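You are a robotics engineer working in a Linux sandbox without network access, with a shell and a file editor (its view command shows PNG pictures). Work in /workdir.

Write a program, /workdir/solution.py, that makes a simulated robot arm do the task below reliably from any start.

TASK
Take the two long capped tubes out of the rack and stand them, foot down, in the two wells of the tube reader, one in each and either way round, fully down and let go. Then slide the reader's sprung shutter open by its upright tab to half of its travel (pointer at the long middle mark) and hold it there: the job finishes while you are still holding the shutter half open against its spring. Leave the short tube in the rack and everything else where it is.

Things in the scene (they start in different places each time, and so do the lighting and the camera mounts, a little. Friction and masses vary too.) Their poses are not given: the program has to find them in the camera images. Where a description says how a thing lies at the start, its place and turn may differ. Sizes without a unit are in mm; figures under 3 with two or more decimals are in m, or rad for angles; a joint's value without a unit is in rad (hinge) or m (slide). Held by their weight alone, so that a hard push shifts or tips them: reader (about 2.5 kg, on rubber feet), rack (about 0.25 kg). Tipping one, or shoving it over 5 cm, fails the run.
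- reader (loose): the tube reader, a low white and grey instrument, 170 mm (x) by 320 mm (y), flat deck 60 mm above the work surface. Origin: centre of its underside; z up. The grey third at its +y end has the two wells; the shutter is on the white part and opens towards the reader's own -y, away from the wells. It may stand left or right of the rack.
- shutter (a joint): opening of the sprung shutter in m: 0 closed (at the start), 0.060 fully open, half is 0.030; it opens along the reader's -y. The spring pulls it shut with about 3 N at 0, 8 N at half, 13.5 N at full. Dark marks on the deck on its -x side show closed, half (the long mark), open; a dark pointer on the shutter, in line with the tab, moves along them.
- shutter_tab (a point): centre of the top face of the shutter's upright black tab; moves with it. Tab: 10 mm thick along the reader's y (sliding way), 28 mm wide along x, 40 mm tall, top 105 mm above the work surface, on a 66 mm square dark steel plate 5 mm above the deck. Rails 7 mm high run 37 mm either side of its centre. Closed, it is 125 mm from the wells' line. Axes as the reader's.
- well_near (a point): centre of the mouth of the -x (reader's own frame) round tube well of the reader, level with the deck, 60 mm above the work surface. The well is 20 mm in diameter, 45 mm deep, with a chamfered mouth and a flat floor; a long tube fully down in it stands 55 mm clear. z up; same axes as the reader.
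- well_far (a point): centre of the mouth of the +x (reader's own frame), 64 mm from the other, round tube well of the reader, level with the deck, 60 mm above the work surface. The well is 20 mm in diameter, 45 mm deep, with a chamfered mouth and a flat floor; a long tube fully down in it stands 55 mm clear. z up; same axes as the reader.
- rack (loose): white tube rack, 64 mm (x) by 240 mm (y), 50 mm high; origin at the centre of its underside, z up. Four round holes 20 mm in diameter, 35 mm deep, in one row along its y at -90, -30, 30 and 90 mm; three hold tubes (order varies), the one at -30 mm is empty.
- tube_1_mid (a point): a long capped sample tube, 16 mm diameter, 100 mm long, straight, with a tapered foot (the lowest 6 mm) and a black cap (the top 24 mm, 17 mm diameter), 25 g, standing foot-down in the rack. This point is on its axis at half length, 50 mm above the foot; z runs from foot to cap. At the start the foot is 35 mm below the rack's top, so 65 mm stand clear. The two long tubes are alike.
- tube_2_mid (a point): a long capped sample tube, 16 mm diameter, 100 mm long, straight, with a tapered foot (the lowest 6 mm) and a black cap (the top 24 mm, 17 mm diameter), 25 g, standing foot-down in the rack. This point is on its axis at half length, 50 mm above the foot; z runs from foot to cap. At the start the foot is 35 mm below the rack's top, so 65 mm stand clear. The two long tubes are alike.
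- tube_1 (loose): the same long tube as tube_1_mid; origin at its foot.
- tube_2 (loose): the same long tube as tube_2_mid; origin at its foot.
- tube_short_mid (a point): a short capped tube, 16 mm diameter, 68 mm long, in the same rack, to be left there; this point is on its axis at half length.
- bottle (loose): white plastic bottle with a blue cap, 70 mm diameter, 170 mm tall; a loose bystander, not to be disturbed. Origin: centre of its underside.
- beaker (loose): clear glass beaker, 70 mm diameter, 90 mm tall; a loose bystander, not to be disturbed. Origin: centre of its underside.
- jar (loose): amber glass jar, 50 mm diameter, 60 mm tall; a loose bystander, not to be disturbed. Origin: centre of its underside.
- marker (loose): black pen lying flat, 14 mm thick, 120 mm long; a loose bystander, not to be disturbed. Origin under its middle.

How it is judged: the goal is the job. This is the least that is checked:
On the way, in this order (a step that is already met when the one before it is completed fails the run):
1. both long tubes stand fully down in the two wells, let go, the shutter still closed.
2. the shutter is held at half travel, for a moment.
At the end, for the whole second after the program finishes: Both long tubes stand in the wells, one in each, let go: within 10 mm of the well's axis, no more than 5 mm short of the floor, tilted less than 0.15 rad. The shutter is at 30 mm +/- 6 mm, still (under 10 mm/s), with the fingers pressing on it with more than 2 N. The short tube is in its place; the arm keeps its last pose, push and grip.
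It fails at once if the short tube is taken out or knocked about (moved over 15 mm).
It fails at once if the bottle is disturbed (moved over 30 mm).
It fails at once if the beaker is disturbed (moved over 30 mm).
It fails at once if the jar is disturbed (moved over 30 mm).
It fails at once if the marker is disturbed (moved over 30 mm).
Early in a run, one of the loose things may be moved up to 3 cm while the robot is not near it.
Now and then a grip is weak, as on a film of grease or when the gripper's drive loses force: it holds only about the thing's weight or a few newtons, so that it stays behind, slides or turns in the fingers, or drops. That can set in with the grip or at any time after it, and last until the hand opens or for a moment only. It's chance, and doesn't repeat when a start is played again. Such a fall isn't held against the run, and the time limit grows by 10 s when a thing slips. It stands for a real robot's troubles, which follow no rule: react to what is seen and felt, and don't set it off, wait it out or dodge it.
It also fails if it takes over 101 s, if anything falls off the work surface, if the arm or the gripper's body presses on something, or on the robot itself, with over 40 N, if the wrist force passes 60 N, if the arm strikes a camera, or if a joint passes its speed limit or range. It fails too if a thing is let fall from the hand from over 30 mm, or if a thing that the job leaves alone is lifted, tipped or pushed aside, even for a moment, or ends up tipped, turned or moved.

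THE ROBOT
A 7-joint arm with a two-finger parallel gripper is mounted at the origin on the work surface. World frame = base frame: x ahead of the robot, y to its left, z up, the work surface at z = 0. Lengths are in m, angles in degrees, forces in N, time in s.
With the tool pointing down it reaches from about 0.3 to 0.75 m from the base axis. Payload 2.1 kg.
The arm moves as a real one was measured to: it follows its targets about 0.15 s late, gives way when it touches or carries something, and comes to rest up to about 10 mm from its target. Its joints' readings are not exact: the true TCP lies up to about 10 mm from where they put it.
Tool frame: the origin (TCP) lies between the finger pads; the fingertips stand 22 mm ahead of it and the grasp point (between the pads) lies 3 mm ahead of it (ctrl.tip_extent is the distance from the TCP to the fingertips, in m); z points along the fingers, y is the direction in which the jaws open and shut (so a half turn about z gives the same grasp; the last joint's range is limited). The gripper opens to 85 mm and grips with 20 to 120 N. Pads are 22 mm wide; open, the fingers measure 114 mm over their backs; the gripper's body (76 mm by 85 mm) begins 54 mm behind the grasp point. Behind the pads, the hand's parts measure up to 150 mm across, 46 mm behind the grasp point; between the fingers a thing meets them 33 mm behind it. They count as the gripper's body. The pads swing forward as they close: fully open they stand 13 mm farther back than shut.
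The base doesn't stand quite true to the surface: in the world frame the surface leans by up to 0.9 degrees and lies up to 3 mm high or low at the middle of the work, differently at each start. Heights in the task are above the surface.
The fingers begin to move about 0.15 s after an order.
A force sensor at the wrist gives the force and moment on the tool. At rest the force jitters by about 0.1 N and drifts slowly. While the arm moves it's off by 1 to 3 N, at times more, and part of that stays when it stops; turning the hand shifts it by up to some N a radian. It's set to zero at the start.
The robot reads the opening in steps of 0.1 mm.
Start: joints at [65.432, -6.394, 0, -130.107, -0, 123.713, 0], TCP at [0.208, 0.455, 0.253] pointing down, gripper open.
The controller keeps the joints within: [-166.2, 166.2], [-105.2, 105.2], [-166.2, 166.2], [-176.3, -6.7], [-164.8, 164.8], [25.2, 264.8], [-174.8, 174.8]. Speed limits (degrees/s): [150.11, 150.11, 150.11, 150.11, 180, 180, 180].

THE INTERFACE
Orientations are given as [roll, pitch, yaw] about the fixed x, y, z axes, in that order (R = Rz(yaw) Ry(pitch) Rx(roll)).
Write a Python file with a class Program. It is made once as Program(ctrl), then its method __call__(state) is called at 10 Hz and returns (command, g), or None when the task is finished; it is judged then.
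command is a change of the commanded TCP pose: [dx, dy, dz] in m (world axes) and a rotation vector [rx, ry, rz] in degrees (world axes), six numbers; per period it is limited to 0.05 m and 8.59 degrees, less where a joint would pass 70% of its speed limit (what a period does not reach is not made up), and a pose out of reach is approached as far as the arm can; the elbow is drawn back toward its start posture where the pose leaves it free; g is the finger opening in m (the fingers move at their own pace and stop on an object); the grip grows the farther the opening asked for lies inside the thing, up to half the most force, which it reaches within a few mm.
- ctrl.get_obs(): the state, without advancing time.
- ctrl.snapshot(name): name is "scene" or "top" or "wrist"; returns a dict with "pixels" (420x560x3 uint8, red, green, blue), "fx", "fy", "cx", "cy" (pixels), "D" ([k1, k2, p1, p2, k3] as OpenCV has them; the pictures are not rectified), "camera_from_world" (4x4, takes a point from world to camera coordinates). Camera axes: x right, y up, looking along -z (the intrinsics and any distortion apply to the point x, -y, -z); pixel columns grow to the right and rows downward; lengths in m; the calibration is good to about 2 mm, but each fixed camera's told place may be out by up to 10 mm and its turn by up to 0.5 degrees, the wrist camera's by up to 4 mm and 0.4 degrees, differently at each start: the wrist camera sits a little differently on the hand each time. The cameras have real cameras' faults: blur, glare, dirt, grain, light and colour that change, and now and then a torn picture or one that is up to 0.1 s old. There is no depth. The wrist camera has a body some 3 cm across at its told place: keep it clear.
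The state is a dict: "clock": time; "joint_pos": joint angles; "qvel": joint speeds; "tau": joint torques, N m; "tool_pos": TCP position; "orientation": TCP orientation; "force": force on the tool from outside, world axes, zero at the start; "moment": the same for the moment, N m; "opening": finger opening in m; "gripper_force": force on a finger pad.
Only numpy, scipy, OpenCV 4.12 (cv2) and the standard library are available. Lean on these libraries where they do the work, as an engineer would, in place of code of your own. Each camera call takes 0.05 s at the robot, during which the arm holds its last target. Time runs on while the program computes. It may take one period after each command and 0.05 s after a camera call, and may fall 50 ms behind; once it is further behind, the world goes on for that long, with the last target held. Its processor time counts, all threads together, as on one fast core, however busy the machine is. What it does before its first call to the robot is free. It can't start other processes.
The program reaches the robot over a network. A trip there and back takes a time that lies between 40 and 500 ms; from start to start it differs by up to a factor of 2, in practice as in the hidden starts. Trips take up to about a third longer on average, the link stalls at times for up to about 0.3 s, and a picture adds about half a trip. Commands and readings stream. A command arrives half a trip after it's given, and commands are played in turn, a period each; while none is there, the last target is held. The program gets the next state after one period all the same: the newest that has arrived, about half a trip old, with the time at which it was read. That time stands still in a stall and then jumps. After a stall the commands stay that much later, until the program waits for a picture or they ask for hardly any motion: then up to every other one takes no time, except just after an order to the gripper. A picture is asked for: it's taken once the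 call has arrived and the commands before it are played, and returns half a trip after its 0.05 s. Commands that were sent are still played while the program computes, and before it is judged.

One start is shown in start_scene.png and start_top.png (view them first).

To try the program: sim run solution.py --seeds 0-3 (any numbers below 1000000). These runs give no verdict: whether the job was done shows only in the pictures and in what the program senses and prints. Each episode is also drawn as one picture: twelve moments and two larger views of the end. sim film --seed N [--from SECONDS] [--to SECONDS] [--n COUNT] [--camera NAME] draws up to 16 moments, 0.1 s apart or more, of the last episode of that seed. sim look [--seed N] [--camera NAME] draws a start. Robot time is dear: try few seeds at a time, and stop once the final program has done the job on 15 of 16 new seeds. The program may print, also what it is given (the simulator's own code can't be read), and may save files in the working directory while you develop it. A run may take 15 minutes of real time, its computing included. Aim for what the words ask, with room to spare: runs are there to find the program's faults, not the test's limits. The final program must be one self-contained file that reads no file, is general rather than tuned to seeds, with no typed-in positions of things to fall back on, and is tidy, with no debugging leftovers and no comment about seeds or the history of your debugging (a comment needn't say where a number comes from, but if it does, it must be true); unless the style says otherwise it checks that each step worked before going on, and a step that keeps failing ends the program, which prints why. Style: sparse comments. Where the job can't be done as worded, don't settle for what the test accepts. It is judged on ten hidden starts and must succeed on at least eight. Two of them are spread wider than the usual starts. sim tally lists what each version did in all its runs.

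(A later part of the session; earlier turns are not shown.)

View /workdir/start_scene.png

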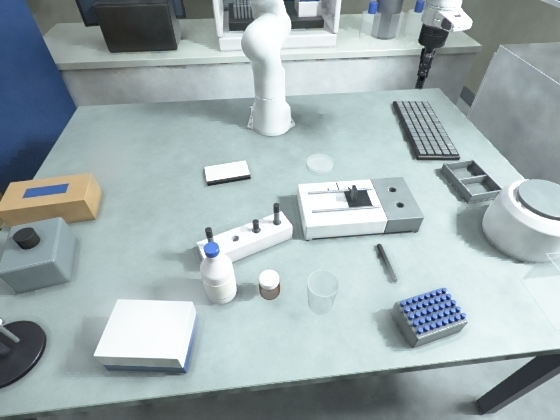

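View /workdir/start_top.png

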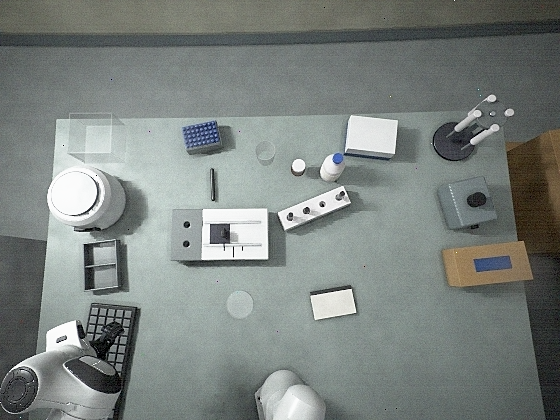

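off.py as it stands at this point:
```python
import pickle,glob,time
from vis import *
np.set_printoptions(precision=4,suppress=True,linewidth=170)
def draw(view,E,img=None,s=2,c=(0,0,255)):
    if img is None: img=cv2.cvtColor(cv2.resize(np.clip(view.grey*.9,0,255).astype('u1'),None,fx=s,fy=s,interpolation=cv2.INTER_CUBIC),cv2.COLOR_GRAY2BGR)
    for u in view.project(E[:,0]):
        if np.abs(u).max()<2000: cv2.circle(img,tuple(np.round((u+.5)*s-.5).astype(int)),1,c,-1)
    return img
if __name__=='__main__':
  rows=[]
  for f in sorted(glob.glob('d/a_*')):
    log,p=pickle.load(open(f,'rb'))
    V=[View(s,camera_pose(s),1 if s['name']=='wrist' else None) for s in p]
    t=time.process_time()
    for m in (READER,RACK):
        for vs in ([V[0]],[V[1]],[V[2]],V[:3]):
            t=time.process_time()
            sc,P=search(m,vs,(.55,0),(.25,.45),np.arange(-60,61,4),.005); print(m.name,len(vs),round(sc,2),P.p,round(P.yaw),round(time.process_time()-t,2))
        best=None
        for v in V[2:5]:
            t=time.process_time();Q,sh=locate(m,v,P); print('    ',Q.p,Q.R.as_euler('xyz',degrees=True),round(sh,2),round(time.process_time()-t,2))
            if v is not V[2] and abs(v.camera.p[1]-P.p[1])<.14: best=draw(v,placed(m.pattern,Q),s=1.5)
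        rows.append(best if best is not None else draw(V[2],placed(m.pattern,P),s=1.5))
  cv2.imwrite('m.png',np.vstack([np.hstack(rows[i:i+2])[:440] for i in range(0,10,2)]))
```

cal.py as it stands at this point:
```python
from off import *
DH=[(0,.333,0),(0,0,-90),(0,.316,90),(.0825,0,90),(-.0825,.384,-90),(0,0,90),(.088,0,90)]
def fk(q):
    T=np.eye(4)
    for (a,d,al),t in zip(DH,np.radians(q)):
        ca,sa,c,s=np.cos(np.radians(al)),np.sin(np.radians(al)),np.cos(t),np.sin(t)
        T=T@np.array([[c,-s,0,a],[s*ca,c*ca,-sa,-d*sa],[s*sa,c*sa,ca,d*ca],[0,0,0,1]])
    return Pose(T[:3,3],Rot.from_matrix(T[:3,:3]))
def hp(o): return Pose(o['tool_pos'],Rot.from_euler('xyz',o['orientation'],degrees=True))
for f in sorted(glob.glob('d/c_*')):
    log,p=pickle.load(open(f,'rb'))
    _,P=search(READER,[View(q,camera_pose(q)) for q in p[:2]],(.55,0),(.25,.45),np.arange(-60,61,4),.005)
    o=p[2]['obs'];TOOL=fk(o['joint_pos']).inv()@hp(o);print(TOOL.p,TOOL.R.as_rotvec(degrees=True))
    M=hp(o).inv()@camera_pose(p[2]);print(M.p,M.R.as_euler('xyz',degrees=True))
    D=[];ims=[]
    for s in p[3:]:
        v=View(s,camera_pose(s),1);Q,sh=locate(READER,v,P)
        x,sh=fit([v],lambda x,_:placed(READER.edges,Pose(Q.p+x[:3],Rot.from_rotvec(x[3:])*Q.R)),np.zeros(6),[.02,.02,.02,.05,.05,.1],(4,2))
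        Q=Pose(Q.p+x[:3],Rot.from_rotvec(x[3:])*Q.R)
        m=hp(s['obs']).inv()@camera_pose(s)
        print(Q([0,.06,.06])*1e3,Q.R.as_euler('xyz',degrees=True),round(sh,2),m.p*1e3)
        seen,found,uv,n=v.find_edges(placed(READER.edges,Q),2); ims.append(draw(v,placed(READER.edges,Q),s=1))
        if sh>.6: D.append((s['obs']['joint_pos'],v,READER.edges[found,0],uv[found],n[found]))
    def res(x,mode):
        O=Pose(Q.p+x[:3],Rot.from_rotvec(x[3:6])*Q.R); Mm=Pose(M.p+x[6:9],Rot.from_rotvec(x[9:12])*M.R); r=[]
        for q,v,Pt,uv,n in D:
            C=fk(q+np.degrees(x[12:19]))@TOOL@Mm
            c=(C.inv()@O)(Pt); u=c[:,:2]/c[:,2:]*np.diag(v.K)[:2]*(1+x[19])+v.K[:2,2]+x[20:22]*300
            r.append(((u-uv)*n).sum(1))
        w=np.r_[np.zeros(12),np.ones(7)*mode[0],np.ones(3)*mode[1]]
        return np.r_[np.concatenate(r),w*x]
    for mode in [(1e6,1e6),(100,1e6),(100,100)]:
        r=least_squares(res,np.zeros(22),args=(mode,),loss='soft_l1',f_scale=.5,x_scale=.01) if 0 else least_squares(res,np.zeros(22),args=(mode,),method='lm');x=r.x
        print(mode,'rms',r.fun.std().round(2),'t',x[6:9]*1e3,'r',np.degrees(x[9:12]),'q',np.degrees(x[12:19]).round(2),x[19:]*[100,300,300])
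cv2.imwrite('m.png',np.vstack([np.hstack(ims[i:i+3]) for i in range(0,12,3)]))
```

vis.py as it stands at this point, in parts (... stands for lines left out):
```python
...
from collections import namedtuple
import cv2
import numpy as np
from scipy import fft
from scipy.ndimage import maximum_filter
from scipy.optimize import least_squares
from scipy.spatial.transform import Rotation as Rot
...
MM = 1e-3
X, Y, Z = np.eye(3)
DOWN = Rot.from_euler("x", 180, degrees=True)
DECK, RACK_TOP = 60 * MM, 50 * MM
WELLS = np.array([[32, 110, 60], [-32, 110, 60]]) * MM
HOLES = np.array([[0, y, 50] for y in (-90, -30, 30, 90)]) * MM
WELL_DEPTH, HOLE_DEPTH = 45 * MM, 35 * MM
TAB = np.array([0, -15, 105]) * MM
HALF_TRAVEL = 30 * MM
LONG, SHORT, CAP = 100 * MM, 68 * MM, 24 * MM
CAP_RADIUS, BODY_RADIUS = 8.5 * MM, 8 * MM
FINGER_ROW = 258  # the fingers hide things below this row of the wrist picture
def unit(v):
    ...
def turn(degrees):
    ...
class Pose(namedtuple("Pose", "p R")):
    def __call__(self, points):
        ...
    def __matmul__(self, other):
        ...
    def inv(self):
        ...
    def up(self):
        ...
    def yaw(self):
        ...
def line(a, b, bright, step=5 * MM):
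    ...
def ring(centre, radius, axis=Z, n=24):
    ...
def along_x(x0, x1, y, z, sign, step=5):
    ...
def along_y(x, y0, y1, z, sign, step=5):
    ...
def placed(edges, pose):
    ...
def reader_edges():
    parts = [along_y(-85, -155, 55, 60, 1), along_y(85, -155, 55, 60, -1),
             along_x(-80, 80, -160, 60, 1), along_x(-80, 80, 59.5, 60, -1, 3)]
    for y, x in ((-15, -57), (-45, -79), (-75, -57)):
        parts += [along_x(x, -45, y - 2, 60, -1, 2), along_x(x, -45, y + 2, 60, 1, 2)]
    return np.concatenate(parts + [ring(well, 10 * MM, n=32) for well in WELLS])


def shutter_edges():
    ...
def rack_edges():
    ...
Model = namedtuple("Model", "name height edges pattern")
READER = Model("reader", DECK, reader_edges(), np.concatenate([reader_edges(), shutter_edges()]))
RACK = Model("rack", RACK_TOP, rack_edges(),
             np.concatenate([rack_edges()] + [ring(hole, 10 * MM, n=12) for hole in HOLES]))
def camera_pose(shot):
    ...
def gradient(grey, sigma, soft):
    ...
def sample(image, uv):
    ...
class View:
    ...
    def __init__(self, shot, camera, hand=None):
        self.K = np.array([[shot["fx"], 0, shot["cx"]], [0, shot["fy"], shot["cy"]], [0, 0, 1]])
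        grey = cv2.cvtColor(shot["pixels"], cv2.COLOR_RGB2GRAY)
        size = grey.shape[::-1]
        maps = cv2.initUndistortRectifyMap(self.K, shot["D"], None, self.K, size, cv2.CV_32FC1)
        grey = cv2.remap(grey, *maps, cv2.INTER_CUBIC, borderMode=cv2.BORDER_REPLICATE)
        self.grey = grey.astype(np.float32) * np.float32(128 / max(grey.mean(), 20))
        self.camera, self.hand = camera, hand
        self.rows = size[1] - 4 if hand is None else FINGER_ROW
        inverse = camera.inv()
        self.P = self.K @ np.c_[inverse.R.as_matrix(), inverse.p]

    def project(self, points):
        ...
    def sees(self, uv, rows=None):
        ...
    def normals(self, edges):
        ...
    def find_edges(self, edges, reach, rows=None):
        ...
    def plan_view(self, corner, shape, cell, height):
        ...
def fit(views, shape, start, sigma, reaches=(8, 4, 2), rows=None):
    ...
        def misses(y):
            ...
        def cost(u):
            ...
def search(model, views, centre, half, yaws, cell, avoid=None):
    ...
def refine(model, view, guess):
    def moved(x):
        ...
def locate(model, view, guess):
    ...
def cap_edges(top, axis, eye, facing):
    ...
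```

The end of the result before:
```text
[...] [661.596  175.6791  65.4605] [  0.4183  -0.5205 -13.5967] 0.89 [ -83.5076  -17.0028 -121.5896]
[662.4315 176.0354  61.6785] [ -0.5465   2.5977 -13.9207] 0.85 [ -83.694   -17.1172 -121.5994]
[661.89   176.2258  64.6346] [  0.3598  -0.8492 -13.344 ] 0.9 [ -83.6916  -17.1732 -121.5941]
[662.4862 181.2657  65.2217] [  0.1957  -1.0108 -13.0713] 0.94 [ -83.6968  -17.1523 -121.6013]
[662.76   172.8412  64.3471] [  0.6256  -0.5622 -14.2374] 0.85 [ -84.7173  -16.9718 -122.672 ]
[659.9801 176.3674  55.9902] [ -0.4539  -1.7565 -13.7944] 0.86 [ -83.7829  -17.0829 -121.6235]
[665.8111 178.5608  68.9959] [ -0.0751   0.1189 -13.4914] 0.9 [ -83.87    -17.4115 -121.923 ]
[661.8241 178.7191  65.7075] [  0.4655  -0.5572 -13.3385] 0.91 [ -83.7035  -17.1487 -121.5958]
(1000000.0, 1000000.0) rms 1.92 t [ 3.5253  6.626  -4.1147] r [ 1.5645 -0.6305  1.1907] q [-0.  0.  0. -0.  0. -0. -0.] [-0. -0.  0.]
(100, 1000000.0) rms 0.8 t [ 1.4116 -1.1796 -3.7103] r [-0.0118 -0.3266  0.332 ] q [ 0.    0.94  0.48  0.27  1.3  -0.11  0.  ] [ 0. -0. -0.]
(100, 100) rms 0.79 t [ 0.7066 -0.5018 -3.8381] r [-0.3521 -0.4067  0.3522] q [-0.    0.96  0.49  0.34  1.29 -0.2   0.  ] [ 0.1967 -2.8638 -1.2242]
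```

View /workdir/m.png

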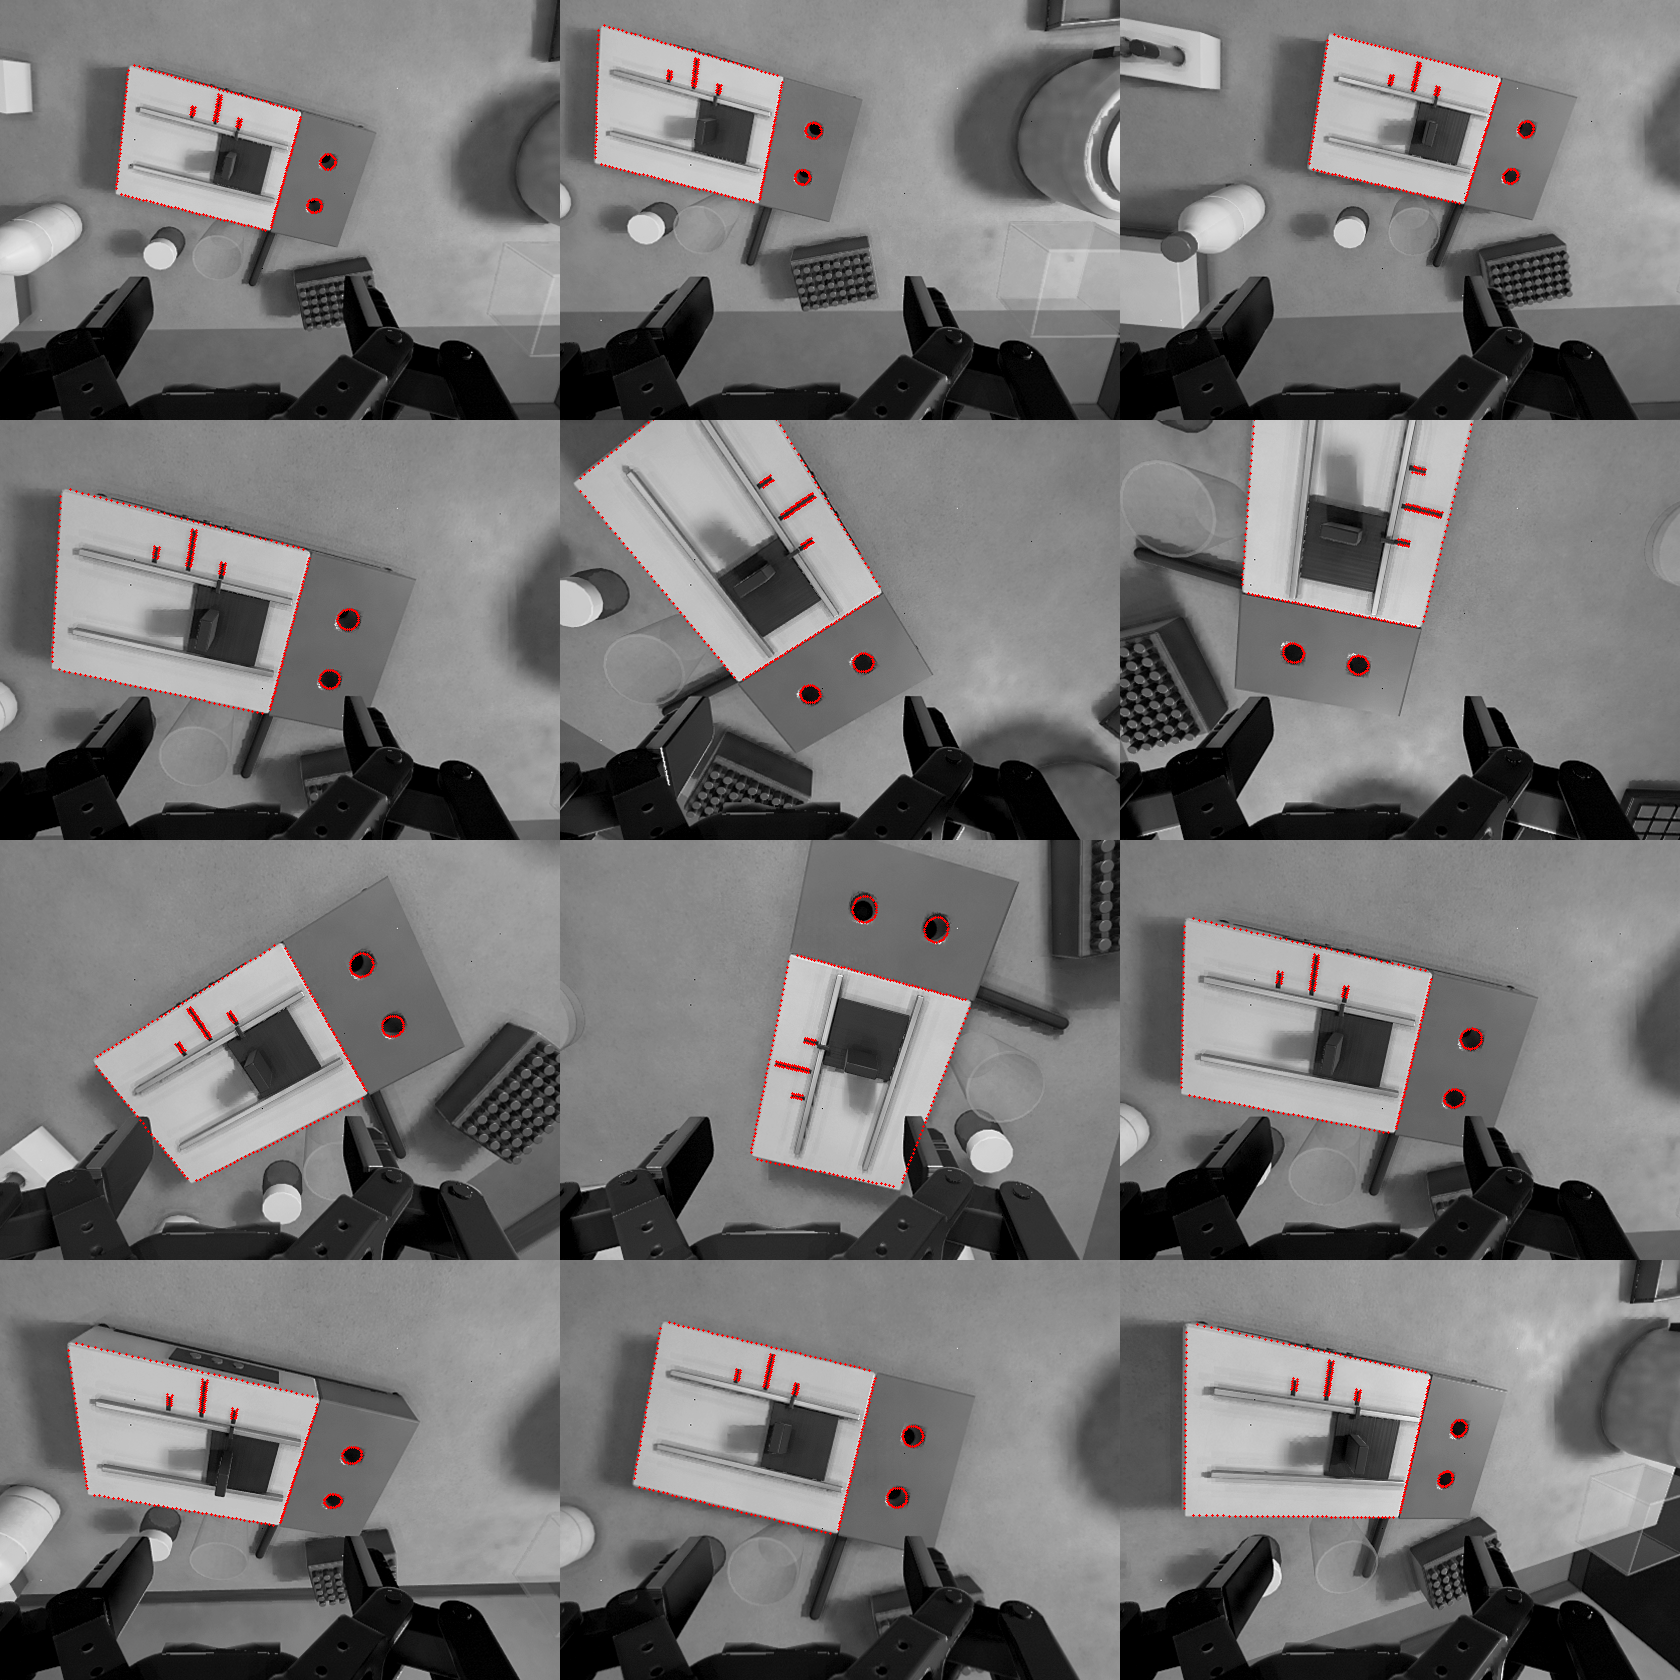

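```bash
cd /workdir; cat > cal2.py <<'E'
exec(open('cal.py').read().split('for f in sorted')[0])
parts=[along_y(-85, -155, 55, 60, 1), along_y(85, -155, 55, 60, -1),along_x(-80, 80, -160, 60, 1), along_x(-80, 80, 59.5, 60, -1, 3)]
for y, x in ((-15, -57), (-45, -79), (-75, -57)): parts += [along_x(x, -45, y - 2, 60, -1, 2), along_x(x, -45, y + 2, 60, 1, 2)]
parts+=[np.concatenate([ring(w,10*MM,n=32) for w in WELLS])]
G=np.concatenate([[i]*len(p) for i,p in enumerate(parts)])
S=[]
for f in sorted(glob.glob('d/c_*')):
    log,p=pickle.load(open(f,'rb'))
    _,P=search(READER,[View(q,camera_pose(q)) for q in p[:2]],(.55,0),(.25,.45),np.arange(-60,61,4),.005)
    o=p[2]['obs'];TOOL=fk(o['joint_pos']).inv()@hp(o); M=hp(o).inv()@camera_pose(p[2]);D=[]
    for s in p[3:]:
        v=View(s,camera_pose(s),1);Q,sh=locate(READER,v,P)
        x,sh=fit([v],lambda x,_:placed(READER.edges,Pose(Q.p+x[:3],Rot.from_rotvec(x[3:])*Q.R)),np.zeros(6),[.02,.02,.02,.05,.05,.1],(4,2))
        Q=Pose(Q.p+x[:3],Rot.from_rotvec(x[3:])*Q.R)
        seen,found,uv,n=v.find_edges(placed(READER.edges,Q),2)
        H=camera_pose(s)@M.inv(); q=s['obs']['joint_pos']
        D.append((q,(fk(q)@TOOL).inv()@H,v,found,uv[found],n[found]))
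    S.append((Q,D,p))
def res1(x,g,Q,D):
    E=READER.edges[:,0]+g[G][:,None]*READER.edges[:,2]
    O=Pose(Q.p+x[:3],Rot.from_rotvec(x[3:6])*Q.R); Mm=Pose(M.p+x[6:9],Rot.from_rotvec(x[9:12])*M.R); r=[]
    for q,dH,v,found,uv,n in D:
        C=fk(q+np.degrees(x[12:19]))@TOOL@dH@Mm
        c=(C.inv()@O)(E[found]); u=c[:,:2]/c[:,2:]*np.diag(v.K)[:2]+v.K[:2,2]
        r.append(((u-uv)*n).sum(1))
    return np.concatenate(r)
def res(z):
    g=z[:11];m=z[11:18];xs=z[18:].reshape(3,19)
    r=np.concatenate([res1(x,g,Q,D) for x,(Q,D,p) in zip(xs,S)])
    return np.r_[np.arcsinh(r*2)/2,g*3000,m*100,((xs[:,12:]-m)*1000).ravel(),(xs[:,9:12]*700).ravel()]
r=least_squares(res,np.zeros(18+57),method='lm',max_nfev=1500);z=r.x
print(r.fun.std(),'g',z[:11]*1e3,'\nq',np.degrees(z[11:18]))
xs=z[18:].reshape(3,19)
for x,(Q,D,p) in zip(xs,S): print(x[6:9]*1e3,np.degrees(x[9:12]),np.degrees(x[12:]).round(2),Pose(Q.p+x[:3],Rot.from_rotvec(x[3:6])*Q.R).R.as_euler('xyz',degrees=True),(Q.p+x[:3]))
ims=[]
for x,(Q,D,p) in zip(xs,S):
    Mm=Pose(M.p+x[6:9],Rot.from_rotvec(x[9:12])*M.R)
    s=dict(p[3]); s['pixels']=np.median([q['pixels'] for q in p[3:]],axis=0).astype('u1')
    v=View(s,Mm,1)
    E=np.concatenate([np.concatenate([line([a*MM,k*.0425,.009],[a*MM,k*.0425,-.028],Y,.002) for a in (-11,11)]+[line([-.011,k*.0425,.009],[.011,k*.0425,.009],Y,.002),line([-.011,k*.0425,.009],[-.011,k*.05,.009],Y,.001)]) for k in (-1,1)])
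    v.grey=(v.grey.clip(0)/255)**.6*280
    ims.append(draw(v,E,s=5)[1300:1950,400:2000])
cv2.imwrite('m.png',np.vstack(ims)); pickle.dump((xs,M),open('d/cal.pkl','wb'))
E
python3 cal2.py
```

View /workdir/m.png

```text
0.3312376847566057 g [ 0.3207  1.5995  1.9029  1.1777  0.6155 -0.6257  0.6938 -0.8095  0.8959 -0.7567  0.6917] 
q [ 0.0335  0.1948  0.2331 -0.0089  1.3057 -0.5112  0.1346]
[ 0.4496 -0.3827  2.4503] [ 0.0965 -0.1184  0.0412] [ 0.03  0.19  0.19  0.01  1.31 -0.55  0.15] [ 0.1847 -0.5223  2.7979] [ 0.5045 -0.3057 -0.0031]
[-3.1135  0.6578  0.843 ] [-0.0584 -0.0005 -0.1063] [ 0.03  0.22  0.32 -0.04  1.28 -0.49  0.08] [  0.7599   0.3696 -13.8392] [0.5227 0.2607 0.0023]
[ 0.5532 -0.0026 -2.0041] [ 0.1241 -0.1064  0.0568] [ 0.03  0.18  0.19  0.01  1.34 -0.49  0.17] [ -0.0776   0.6964 -14.2898] [0.6402 0.1291 0.0034]
```

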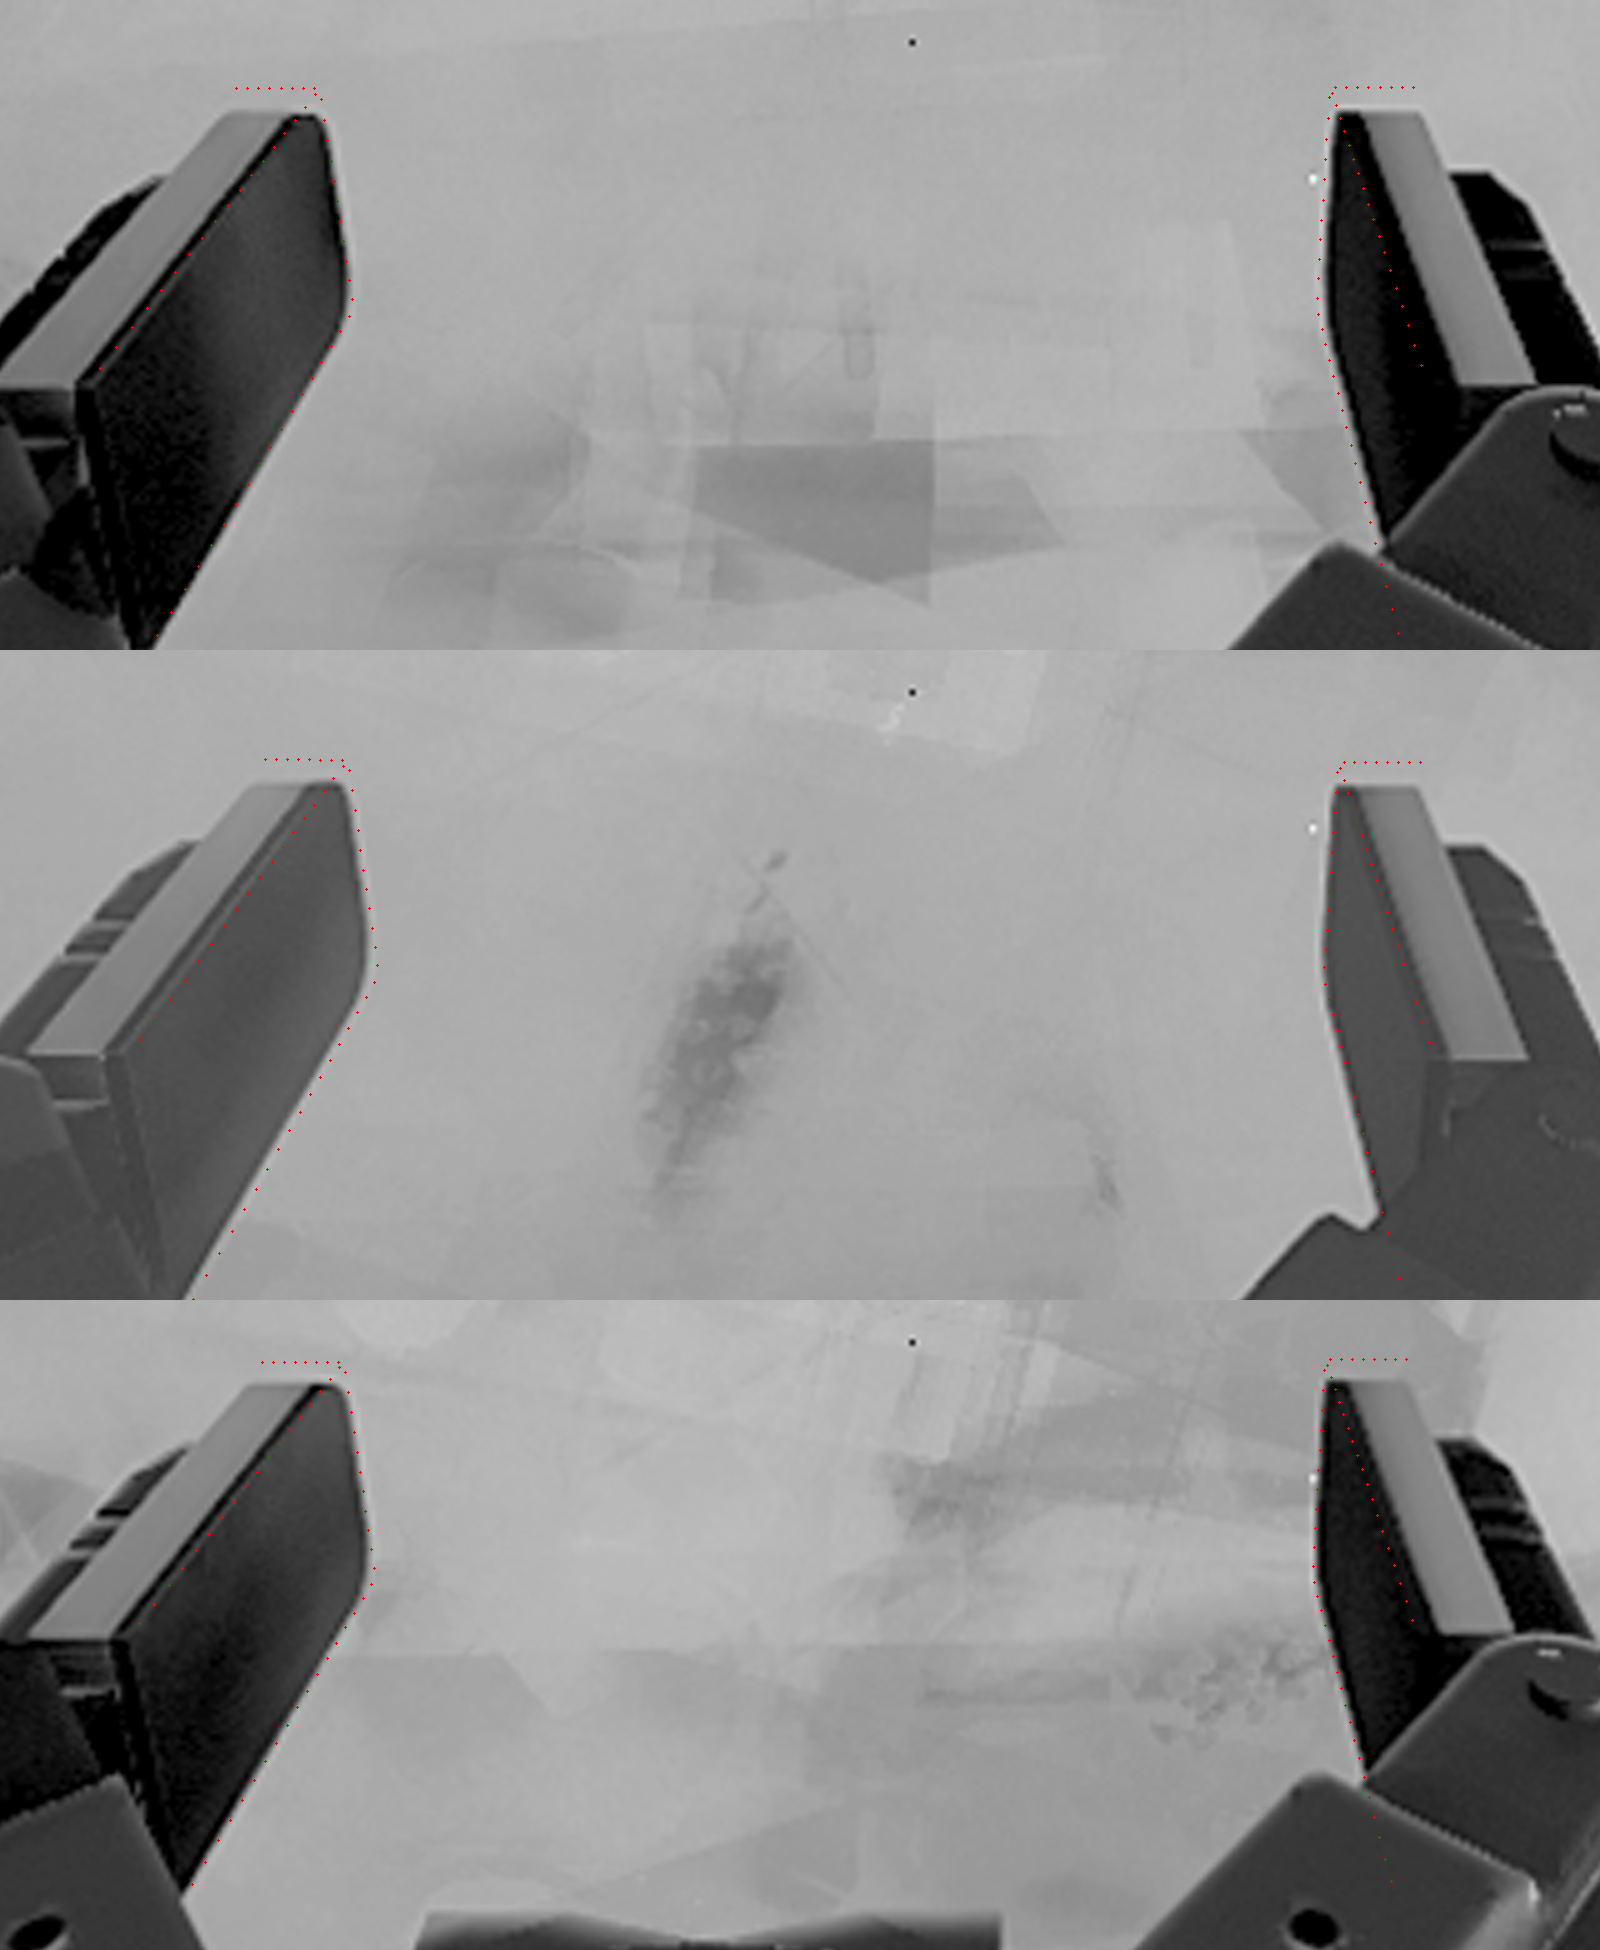

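```bash
cd /workdir; python3 - <<'E'
s=open('vis.py').read()
s=s.replace("""along_y(-85, -155, 55, 60, 1), along_y(85, -155, 55, 60, -1),
             along_x(-80, 80, -160, 60, 1), along_x(-80, 80, 59.5, 60, -1, 3)]""","""along_y(-84, -155, 55, 60, 1), along_y(84, -155, 55, 60, -1),
             along_x(-80, 80, -158, 60, 1), along_x(-80, 80, 59, 60, -1, 3)]""").replace("ring(well, 10 * MM, n=32)","ring(well, 10.5 * MM, n=32)")
open('vis.py','w').write(s)
E
cat > cal3.py <<'E'
from off import *
xs,M=pickle.load(open('d/cal.pkl','rb'))
def L(a,b,br): return line(np.array(a)*MM,np.array(b)*MM,br,1*MM)
for x,f in zip(xs,sorted(glob.glob('d/c_*'))):
    log,p=pickle.load(open(f,'rb'))
    Mm=Pose(M.p+x[6:9],Rot.from_rotvec(x[9:12])*M.R)
    out=[]
    for k in (-1,1):
      for E,d in [(L([-7,k*42.7,8.6],[7,k*42.7,8.6],-k*Y),k*Y),(L([11,k*42.7,4],[11,k*42.7,-16],-k*Y),k*Y),(L([-9,k*43.5,8.6],[-9,k*49,8.6],0*X),X),(L([-11,k*45,-29],[-11,k*49,-29],0*X),Z)]:
        r=[]
        for s in p[3:]:
            v=View(s,Mm,1); y,sh=fit([v],lambda y,_:placed(E,Pose(y[0]*d,Rot.identity())),[0],[.01],(5,2),410); r.append(y[0]*1e3)
        out.append((round(float(np.median(r)),2),round(float(np.std(r)),2)))
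    print(out)
E
python3 cal3.py
```

```text
[(0.18, 0.01), (0.25, 0.02), (0.09, 0.01), (0.18, 0.08), (-0.51, 0.05), (-0.37, 0.08), (0.07, 0.08), (0.14, 0.2)]
[(-0.64, 0.01), (-0.59, 0.07), (0.09, 0.06), (0.27, 0.09), (-0.02, 0.1), (0.38, 0.1), (-0.02, 0.02), (0.51, 0.22)]
[(-0.28, 0.02), (-0.09, 0.02), (-0.22, 0.04), (0.75, 0.21), (-0.28, 0.06), (0.01, 0.12), (-0.16, 0.27), (0.45, 0.23)]
```

```bash
cd /workdir; cat > ctl.py <<'E'


def finger_edges():
    """Outline of the fully open pads in the tool frame."""
    parts = []
    for k in (-1, 1):
        for a, b, bright in (((-7, 42.5, 8.6), (7, 42.5, 8.6), -Y), ((11, 42.5, 4), (11, 42.5, -16), -Y),
                             ((-9, 43.5, 8.6), (-9, 49, 8.6), 0 * X), ((-11, 45, -28.6), (-11, 49, -28.6), 0 * X)):
            mirror = np.array([1, k, 1])
            parts.append(line(a * mirror * MM, b * mirror * MM, bright * mirror, 1 * MM))
    return np.concatenate(parts)


def mount_error(views):
    """How far the wrist camera sits from its told place, from where it sees the open fingers."""
    edges = finger_edges()

    def shape(x, view):
        return placed(edges, view.hand @ Pose(-x, Rot.identity()))

    fields = [gradient(view.grey, 1.2, 4.0) for view in views]
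    span = np.arange(-5, 5.1, 1) * MM
    start = max((np.array([x, y, z]) for x in span for y in span for z in span[1::4]),
                key=lambda x: sum(support(view, field, shape(x, view), 410) for view, field in zip(views[-1:], fields[-1:])))
    return fit(views, shape, start, [4 * MM] * 3, (4, 2), 410)


def support(view, field, edges, rows=None):
    """How well the picture's gradients agree with an edge model, from -1 to 1."""
    uv, normal, signed = view.normals(edges)
    along = (sample(field, uv[None])[0] * normal).sum(axis=1)
    return np.mean(np.where(signed, along, np.abs(along)) * view.sees(uv, rows))


def standing_cap(view, base, mouth, depth, length, spread=9 * MM):
    """Look for the cap of a tube of this length standing in a hole: its score, top and axis."""
    pivot = base(mouth - Z * depth / 2)
    upright = pivot + base.up * (length - depth / 2)
    eye = view.camera.p
    facing = ring(upright, 1, base.up)[:, 2] @ (eye - upright) > 0
    outline = cap_edges(upright, base.up, eye, facing)
    uv, normal, _ = view.normals(outline)
    span = np.arange(-spread, spread + 1e-6, 0.75 * MM)
    shifts = np.array([[x, y, 0] for x in span for y in span if np.hypot(x, y) <= spread])
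    along = (sample(view.field, view.project(outline[:, 0] + shifts[:, None])) * normal).sum(axis=2)
    scores = (along * view.sees(uv, 275)).mean(axis=1) - 0.1 * (shifts ** 2).sum(axis=1) / spread ** 2
    shift = shifts[scores.argmax()]
    x, _ = fit([view], lambda x, _: placed(outline, Pose(x, Rot.identity())), shift,
               [2 * MM, 2 * MM, 0.3 * MM], (2,), 275)
    return scores.max(), upright + x, unit(upright + x - pivot)


LINKS = [(0, 0.333, 0), (0, 0, -90), (0, 0.316, 90), (0.0825, 0, 90),
         (-0.0825, 0.384, -90), (0, 0, 90), (0.088, 0.2584, 90)]  # modified DH: a, d, alpha
JOINT_OFFSETS = np.array([0, 0.2, 0.2, 0, 1.3, -0.5, 0.1])  # from a wrist camera calibration
OPEN, AJAR = 85 * MM, 40 * MM


def forward(joints):
    T = np.eye(4)
    for (a, d, alpha), angle in zip(LINKS, np.radians(joints)):
        ca, sa, c, s = np.cos(np.radians(alpha)), np.sin(np.radians(alpha)), np.cos(angle), np.sin(angle)
        T = T @ [[c, -s, 0, a], [s * ca, c * ca, -sa, -d * sa], [s * sa, c * sa, ca, d * ca], [0, 0, 0, 1]]
    return Pose(T[:3, 3], Rot.from_matrix(T[:3, :3]))


class Failure(Exception):
    pass


class Arm:
    """Motion primitives; each is a generator that yields one command per period."""

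    def __init__(self, ctrl):
        self.ctrl = ctrl
        self.state = self.last = ctrl.get_obs()
        self.update(self.state)
        self.sent, self.goal = self.read, self.hand
        self.trim = np.zeros(6)
        self.opening = OPEN
        self.told_mount = self.read.inv() @ camera_pose(ctrl.snapshot("wrist"))
        self.mount = self.told_mount

    def update(self, state):
        self.last, self.state = self.state, state
        self.read = Pose(np.array(state["tool_pos"]), Rot.from_euler("xyz", state["orientation"], degrees=True))
        joints = np.array(state["joint_pos"])
        self.correction = forward(joints + JOINT_OFFSETS) @ forward(joints).inv()
        self.hand = self.correction @ self.read
        self.force = np.array(state["force"])
        self.fresh = state["clock"] > self.last["clock"]
        ahead = forward(joints + 0.01 * np.array(state["qvel"])).p - forward(joints).p
        self.speed = np.linalg.norm(ahead) / 0.01

    def error(self):
        return np.r_[self.goal.p - self.hand.p, (self.goal.R * self.hand.R.inv()).as_rotvec()]

    def tick(self):
        target = self.correction.inv() @ Pose(self.goal.p + self.trim[:3], Rot.from_rotvec(self.trim[3:]) * self.goal.R)
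        step = np.r_[target.p - self.sent.p, (target.R * self.sent.R.inv()).as_rotvec(degrees=True)]
        self.sent = target
        yield step, self.opening

    def wait(self, periods):
        for _ in range(periods):
            yield from self.tick()

    def pull_in(self, gain, free=np.zeros(3)):
        """Integrate the pose error, except along the unit vector free."""
        if self.fresh:
            error = self.error()
            error[:3] -= free * (free @ error[:3])
            self.trim = np.clip(self.trim + gain * error, -TRIM_LIMIT, TRIM_LIMIT)

    def move(self, goal, speed=0.35, until=None):
        """Smooth free move; True if until() cut it short."""
        start, trim = self.goal, self.trim
        shift, swing = goal.p - start.p, (goal.R * start.R.inv()).as_rotvec()
        length, angle = np.linalg.norm(shift), np.linalg.norm(swing)
        periods = int(np.ceil(10 * max(1.5 * length / speed, np.sqrt(6 * length / 1.0), 1.5 * angle / 1.1, 0.2)))
        keep = np.exp(-length / 0.1 - angle / 0.3)
        for u in np.arange(1, periods + 1) / periods:
            u = u * u * (3 - 2 * u)
            self.goal = Pose(start.p + u * shift, Rot.from_rotvec(u * swing) * start.R)
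            self.trim = trim * (1 - u * (1 - keep))
            yield from self.tick()
            if until and until():
                return True
        return False

    def rest(self):
        yield from self.wait(3)
        for _ in range(15):
            if self.fresh and self.speed < 0.008 and np.linalg.norm(self.error()[:3]) < 0.02:
                return
            yield from self.tick()

    def settle(self, tolerance=1 * MM):
        yield from self.wait(3)
        for _ in range(25):
            error = self.error()
            if self.fresh and self.speed < 0.006 and np.linalg.norm(error[:3]) < tolerance:
                return
            if self.speed < 0.025:
                self.pull_in(0.25)
            yield from self.tick()

    def probe(self, direction, distance, speed, limit, steer=np.inf):
        """Advance in a straight line; True if a force above limit stopped the hand first."""
        start, begin, zero = self.goal, self.hand.p, self.force
        travel = 0
        for _ in range(int(10 * distance / speed) + 15):
            done = (self.hand.p - start.p) @ direction
            push = self.force - zero
            if -push @ direction > limit or np.linalg.norm(push) > 20:
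                self.stop(direction)
                return True
            if done > distance - 1.5 * MM:
                break
            if travel < distance:
                travel = min(travel + speed / 10, distance)
            elif self.fresh and self.speed < 0.01:
                self.trim[:3] += 0.3 * (distance - done) * direction
            self.goal = Pose(start.p + travel * direction, start.R)
            if done < steer:
                self.pull_in(0.2, direction)
            yield from self.tick()
        return False

    def stop(self, direction):
        """Take the target back to where the hand is along this direction."""
        self.goal = Pose(self.goal.p - direction * (direction @ self.error()[:3]), self.goal.R)
        self.trim[:3] -= direction * (direction @ self.trim[:3])

    def grip(self, opening):
        self.opening = opening
        yield from self.wait(4)
        for _ in range(15):
            now = self.state["opening"]
            if abs(now - opening) < 1 * MM:
                break
            if self.fresh and self.state["gripper_force"] > 1 and abs(now - self.last["opening"]) < 0.3 * MM and now < 25 * MM:
                break
            yield from self.tick()
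        return self.state["opening"]

    def look(self):
        shot = self.ctrl.snapshot("wrist")
        hand = self.correction @ camera_pose(shot) @ self.told_mount.inv()
        return View(shot, hand @ self.mount, hand)

    def fixed_view(self, name):
        shot = self.ctrl.snapshot(name)
        return View(shot, camera_pose(shot))


TRIM_LIMIT = np.array([0.02] * 3 + [0.04] * 3)
SURVEY = Pose(np.array([0.54, 0, 0.40]), DOWN)
GRIP_DEPTH = 8 * MM  # of the TCP under the top of a cap
CARRY_HEIGHT = 130 * MM  # of a carried tube's foot


def above(base, point, height=0.0):
    """Hand pointing down, square to a thing, over one of its points."""
    return Pose(base(point + height * Z), base.R * DOWN)


class Program:
    def __init__(self, ctrl):
        self.arm = Arm(ctrl)
        self.poses = {}
        self.steps = self.run()

    def __call__(self, state):
        self.arm.update(state)
        try:
            return next(self.steps, None)
        except Failure as failure:
            print("Stopped:", failure)
            return None

    def note(self, *a, **k):
        pass

    def run(self):
        yield from self.survey()
        holes = yield from self.long_tubes()
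        for hole, well in zip(holes, WELLS):
            yield from self.pick(hole)
            yield from self.insert(well)
        yield from self.hold_shutter()

    def survey(self):
        arm = self.arm
        first = arm.look()
        yield from arm.move(SURVEY, 0.5)
        yield from arm.rest()
        wrist = arm.look()
        offset, share = mount_error([first, wrist])
        self.note('mount', offset * 1e3, share)
        arm.mount = Pose(arm.told_mount.p + offset, arm.told_mount.R)
        views = [wrist, arm.fixed_view("top"), arm.fixed_view("scene")]
        window = ((0.55, 0), (0.25, 0.45), np.arange(-80, 81, 4), 5 * MM)
        s1, reader = search(READER, views, *window)

        def on_reader(xy):
            return np.all(np.abs((xy - reader.p[:2]) @ reader.R.as_matrix()[:2, :2]) < (0.1, 0.18), axis=-1)

        s2, rack = search(RACK, views, *window, on_reader)
        self.poses = {"reader": reader, "rack": rack}
        self.note('survey', s1, reader.p, reader.yaw, s2, rack.p, rack.yaw)

    def sight(self, model):
        """Take a wrist picture and update the thing's pose from it."""
        for _ in range(3):
            view = self.arm.look()
            pose, share = locate(model, view, self.poses[model.name])
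            self.note(model.name, pose.p * 1e3, pose.R.as_euler('xyz', degrees=True), share, view=view, edges=placed(model.edges, pose))
            if share > 0.5:
                self.poses[model.name] = pose
                return view, pose
            yield from self.arm.wait(2)
        raise Failure(f"the {model.name} cannot be made out")

    def long_tubes(self):
        arm = self.arm
        yield from arm.move(above(self.poses["rack"], np.array([0.025, -0.017, 0.19])))
        yield from arm.rest()
        view, rack = yield from self.sight(RACK)
        scores = np.array([[standing_cap(view, rack, hole, HOLE_DEPTH, length)[0] for length in (LONG, SHORT)] for hole in HOLES])
        self.note('tubes', scores.T)
        order = np.argsort(scores[:, 1] - scores[:, 0])
        return [HOLES[k] for k in order if scores[k, 0] > 0.4][:2]

    def pick(self, hole):
        arm = self.arm
        arm.opening = AJAR
        clear = LONG - HOLE_DEPTH
        yield from arm.move(above(self.poses["rack"], hole, clear + 55 * MM))
        yield from arm.settle(2 * MM)
        view, rack = yield from self.sight(RACK)
        score, top, axis = standing_cap(view, rack, hole, HOLE_DEPTH, LONG)
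        self.note('cap', score, rack.inv()(top) * 1e3, view=view, edges=ring(top, CAP_RADIUS))
        yield from arm.move(Pose(top + 50 * MM * rack.up, rack.R * DOWN))
        hit = yield from arm.probe(-rack.up, 50 * MM + GRIP_DEPTH, 0.05, 8)
        yield from arm.settle()
        width = yield from arm.grip(0)
        self.note('grip', hit, width, arm.force, arm.hand.inv()(top) * 1e3, view=arm.look())
        yield from arm.probe(rack.up, 40 * MM, 0.06, 15)
        yield from arm.move(Pose(arm.goal.p + Z * (CARRY_HEIGHT - 55 * MM), arm.goal.R))
        yield from arm.rest()
        self.note('lifted', arm.state['opening'], view=arm.look())

    def insert(self, well):
        arm = self.arm
        reach = LONG - GRIP_DEPTH
        yield from arm.move(above(self.poses["reader"], well, CARRY_HEIGHT - DECK + reach))
        yield from arm.rest()
        view, reader = yield from self.sight(READER)
        yield from arm.move(above(reader, well, 12 * MM + reach))
        yield from arm.settle()
        view, reader = yield from self.sight(READER)
        yield from arm.move(above(reader, well, 10 * MM + reach))
        yield from arm.settle()
        hit = yield from arm.probe(-reader.up, 10 * MM + WELL_DEPTH + 4 * MM, 0.025, 6, 18 * MM)
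        self.note('insert', hit, reader.inv()(arm.hand(Z * reach)) * 1e3, arm.force)
        yield from arm.wait(2)
        yield from arm.grip(AJAR)
        yield from arm.move(above(reader, well, 0.13))
        yield from arm.rest()
        view, reader = yield from self.sight(READER)
        score, top, axis = standing_cap(view, reader, well, WELL_DEPTH, LONG)
        self.note('placed', score, reader.inv()(top) * 1e3, view=view, edges=ring(top, CAP_RADIUS))

    def hold_shutter(self):
        arm = self.arm
        yield from arm.move(above(self.poses["reader"], TAB, 60 * MM))
        yield from arm.settle(2 * MM)
        view, reader = yield from self.sight(READER)
        yield from arm.move(above(reader, TAB, 50 * MM))
        hit = yield from arm.probe(-reader.up, 53 * MM, 0.05, 8)
        yield from arm.settle()
        width = yield from arm.grip(0)
        self.note('tab', hit, width, arm.force)
        yield from self.sight(READER)
        hit = yield from arm.probe(-reader.R.apply(Y), HALF_TRAVEL, 0.025, 20)
        yield from arm.settle()
        self.note('pulled', hit, arm.force, arm.trim)
        yield from self.sight(READER)
E
python3 - <<'E'
s=open('/workdir/vis.py').read()
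s=s.replace("""        self.camera, self.hand = camera, hand
""","""        self.field = gradient(self.grey, 1.0, 4.0)
        self.camera, self.hand = camera, hand
""")
open('/workdir/vis.py','w').write(s)
E
cat > tail.py <<'E'

import pickle,time,os
np.set_printoptions(precision=2,suppress=True,linewidth=170)
_P=Program
class Spy:
    def __init__(s,c): s.c=c; s.shots=[]
    def get_obs(s): return s.c.get_obs()
    def snapshot(s,n):
        q=s.c.snapshot(n); s.shots.append(q); return q
class Program(_P):
    def __init__(s,c):
        s.spy=Spy(c); s.log=[]; s.notes=[]; s.id=f'{time.time()%1e6:.2f}_{np.random.default_rng().integers(100)}'; print('id',s.id)
        super().__init__(s.spy)
    def note(s,*a,view=None,edges=None):
        print(f"{s.arm.state['clock']:.1f}",*[round(float(x),4) if isinstance(x,(float,np.floating)) else x for x in a])
        if view is not None:
            T=lambda P:None if P is None else (P.p,P.R.as_quat())
            s.notes.append((a[0],s.arm.state['clock'],s.spy.shots[-1],T(view.camera),T(view.hand),edges,{k:T(v) for k,v in s.poses.items()}))
    def __call__(s,st):
        try: r=super().__call__(st)
        except Exception:
            import traceback; print(traceback.format_exc()); r=None
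        a=s.arm; s.log.append((st,a.goal.p,a.hand.p,a.trim.copy(),a.opening,a.error()))
        if r is None or (st['clock']>98 and len(s.log)%20==0): s.save()
        return r
    def save(s): pickle.dump((s.log,s.notes,s.spy.shots),open(f'd/r_{s.id}.pkl','wb'))
E
cat vis.py ctl.py tail.py > dev.py; sim run dev.py --seeds 0-1
```

```text
seed 0: ran (66.52 s, 0.13 s of it while the program computed)
  peaks (forces smoothed over 0.04 s; joint_speed as a share of its limit): {'wrist_N': 12.06, 'joint_speed': 0.28}
  printed:
    id 218166.01_89
    2.9 mount [-1.84  1.08  3.15] 0.8837
    2.9 survey 0.6719 [0.56 0.15 0.  ] -16.0 0.7931 [ 0.51 -0.18  0.  ] 0.0
    5.7 rack [ 512.62 -178.13    1.97] [ 0.1  -0.16  1.67] 0.9091
    5.7 tubes [[0.32 0.13 0.56 0.53]
     [0.66 0.63 0.53 0.57]]
    7.8 rack [ 512.7  -177.86    2.19] [ 0.1  -0.19  1.67] 0.9091
    7.8 cap 0.8402 [  0.74  29.27 114.97]
    13.9 grip False 0.0148 [ 0.73 -0.68 -0.19] [ 0.17  0.52 -6.87]
    16.2 lifted 0.0148
    18.8 reader [561.53 144.78   7.64] [ -0.06   0.33 -16.56] 0.8901
    22.5 reader [561.69 143.67   5.49] [ -0.54  -0.12 -16.04] 0.6467
    27.8 insert True [ 32.21 109.17  17.42] [ 0.49 -1.15  6.91]
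    29.9 reader [561.62 144.15   6.81] [ -0.38   0.28 -16.53] 0.7923
    29.9 placed 0.607 [ 32.35 109.37 114.99]
    34.8 rack [ 517.68 -178.69   -0.02] [ 0.02 -0.    0.68] 1.0
    34.8 cap 0.6696 [  1.75  89.68 114.98]
    39.3 grip False 0.0149 [ 0.8  -0.41 -0.29] [ 0.27  0.15 -6.71]
    41.7 lifted 0.0149
    44.1 reader [559.76 146.12   9.05] [  0.28   0.19 -16.79] 0.7987
    47.9 reader [557.61 145.77   3.21] [ -0.24  -0.17 -13.64] 0.5669
    50.9 insert True [-34.74 107.09  61.73] [-0.69 -1.67  7.57]
    52.7 reader [557.41 145.54   3.44] [ -0.25  -0.22 -14.09] 0.5182
    52.7 placed 0.3725 [-25.11 104.43 114.96]
    56.7 reader [560.34 144.28   5.04] [  0.52  -0.01 -16.8 ] 0.8441
    61.5 tab False 0.0089 [ 2.46  0.23 -0.97]
    61.5 reader [560.61 144.22   4.76] [  0.3   -0.14 -16.68] 0.8079
    64.9 pulled False [2.3  7.14 2.67] [-0.   -0.01  0.    0.   -0.01  0.  ]
    64.9 reader [560.35 143.8    3.5 ] [  0.04  -0.07 -16.58] 0.8874
seed 1: ran (68.85 s, 0.14 s of it while the program computed)
  peaks (forces smoothed over 0.04 s; joint_speed as a share of its limit): {'wrist_N': 13.45, 'joint_speed': 0.31}
  printed:
    id 218165.49_43
    2.9 mount [-1.37 -2.9   2.47] 0.9302
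    2.9 survey 0.7444 [ 0.62 -0.2   0.  ] 16.0 0.6942 [0.53 0.12 0.  ] -8.0
    5.3 rack [519.2  122.37   0.74] [ 0.13  0.55 -7.15] 0.6818
    5.3 tubes [[0.87 0.25 0.91 0.36]
     [0.6  0.88 0.79 0.69]]
    7.6 rack [519.37 122.57  -0.49] [ 0.59  0.65 -6.96] 0.7143
    7.6 cap 0.9105 [ -1.39 -88.81 114.92]
    13.9 grip False 0.0149 [-0.68  0.29 -0.25] [-0.39  0.51 -7.16]
    16.3 lifted 0.0149
    17.9 reader [ 614.9  -201.72    1.28] [ 0.31  0.65 15.48] 0.8101
    21.2 reader [ 615.33 -200.84    2.02] [ 0.83  0.07 15.56] 0.7483
    26.3 insert False [ 32.3  110.61  10.87] [-0.31 -0.2  -0.33]
    28.3 reader [ 615.35 -201.56    1.53] [ 0.58  0.2  15.62] 0.7989
    28.3 placed 0.8501 [ 32.69 110.14 114.97]
    31.2 rack [522.58 123.63   0.84] [-0.32  0.37 -5.31] 0.7984
    31.2 cap 0.9282 [ -1.93  29.4  114.94]
    37.4 grip False 0.0148 [-0.63  0.03 -0.1 ] [ 0.55 -0.3  -7.28]
    40.0 lifted 0.0148
    41.9 reader [ 613.85 -202.38    2.43] [ 0.2   0.09 14.71] 0.7939
    45.6 reader [ 613.41 -202.5     2.1 ] [ 0.46  0.   14.69] 0.6452
    52.4 insert True [-30.79 108.92  13.23] [-1.81  0.15  6.18]
    54.4 reader [ 613.82 -203.4    -0.41] [ 0.2   0.09 15.51] 0.7687
    54.4 placed 0.697 [-26.31 111.55 114.99]
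    56.0 reader [ 613.69 -202.05    0.74] [ 0.23  0.35 15.51] 0.8861
    61.6 tab False 0.0089 [-0.02 -0.42  0.22]
    61.6 reader [ 613.83 -202.21    0.84] [-0.17  0.14 15.51] 0.8467
    67.2 pulled False [-8.15  6.7   8.84] [ 0.01 -0.02 -0.01 -0.03 -0.03  0.02]
    67.2 reader [ 613.75 -202.57   -0.28] [-0.15  0.32 15.53] 0.8553
seed 0 drawn, picture: /workdir/pics/film_11_0.png
seed 1 drawn, picture: /workdir/pics/film_11_1.png
2 run
```

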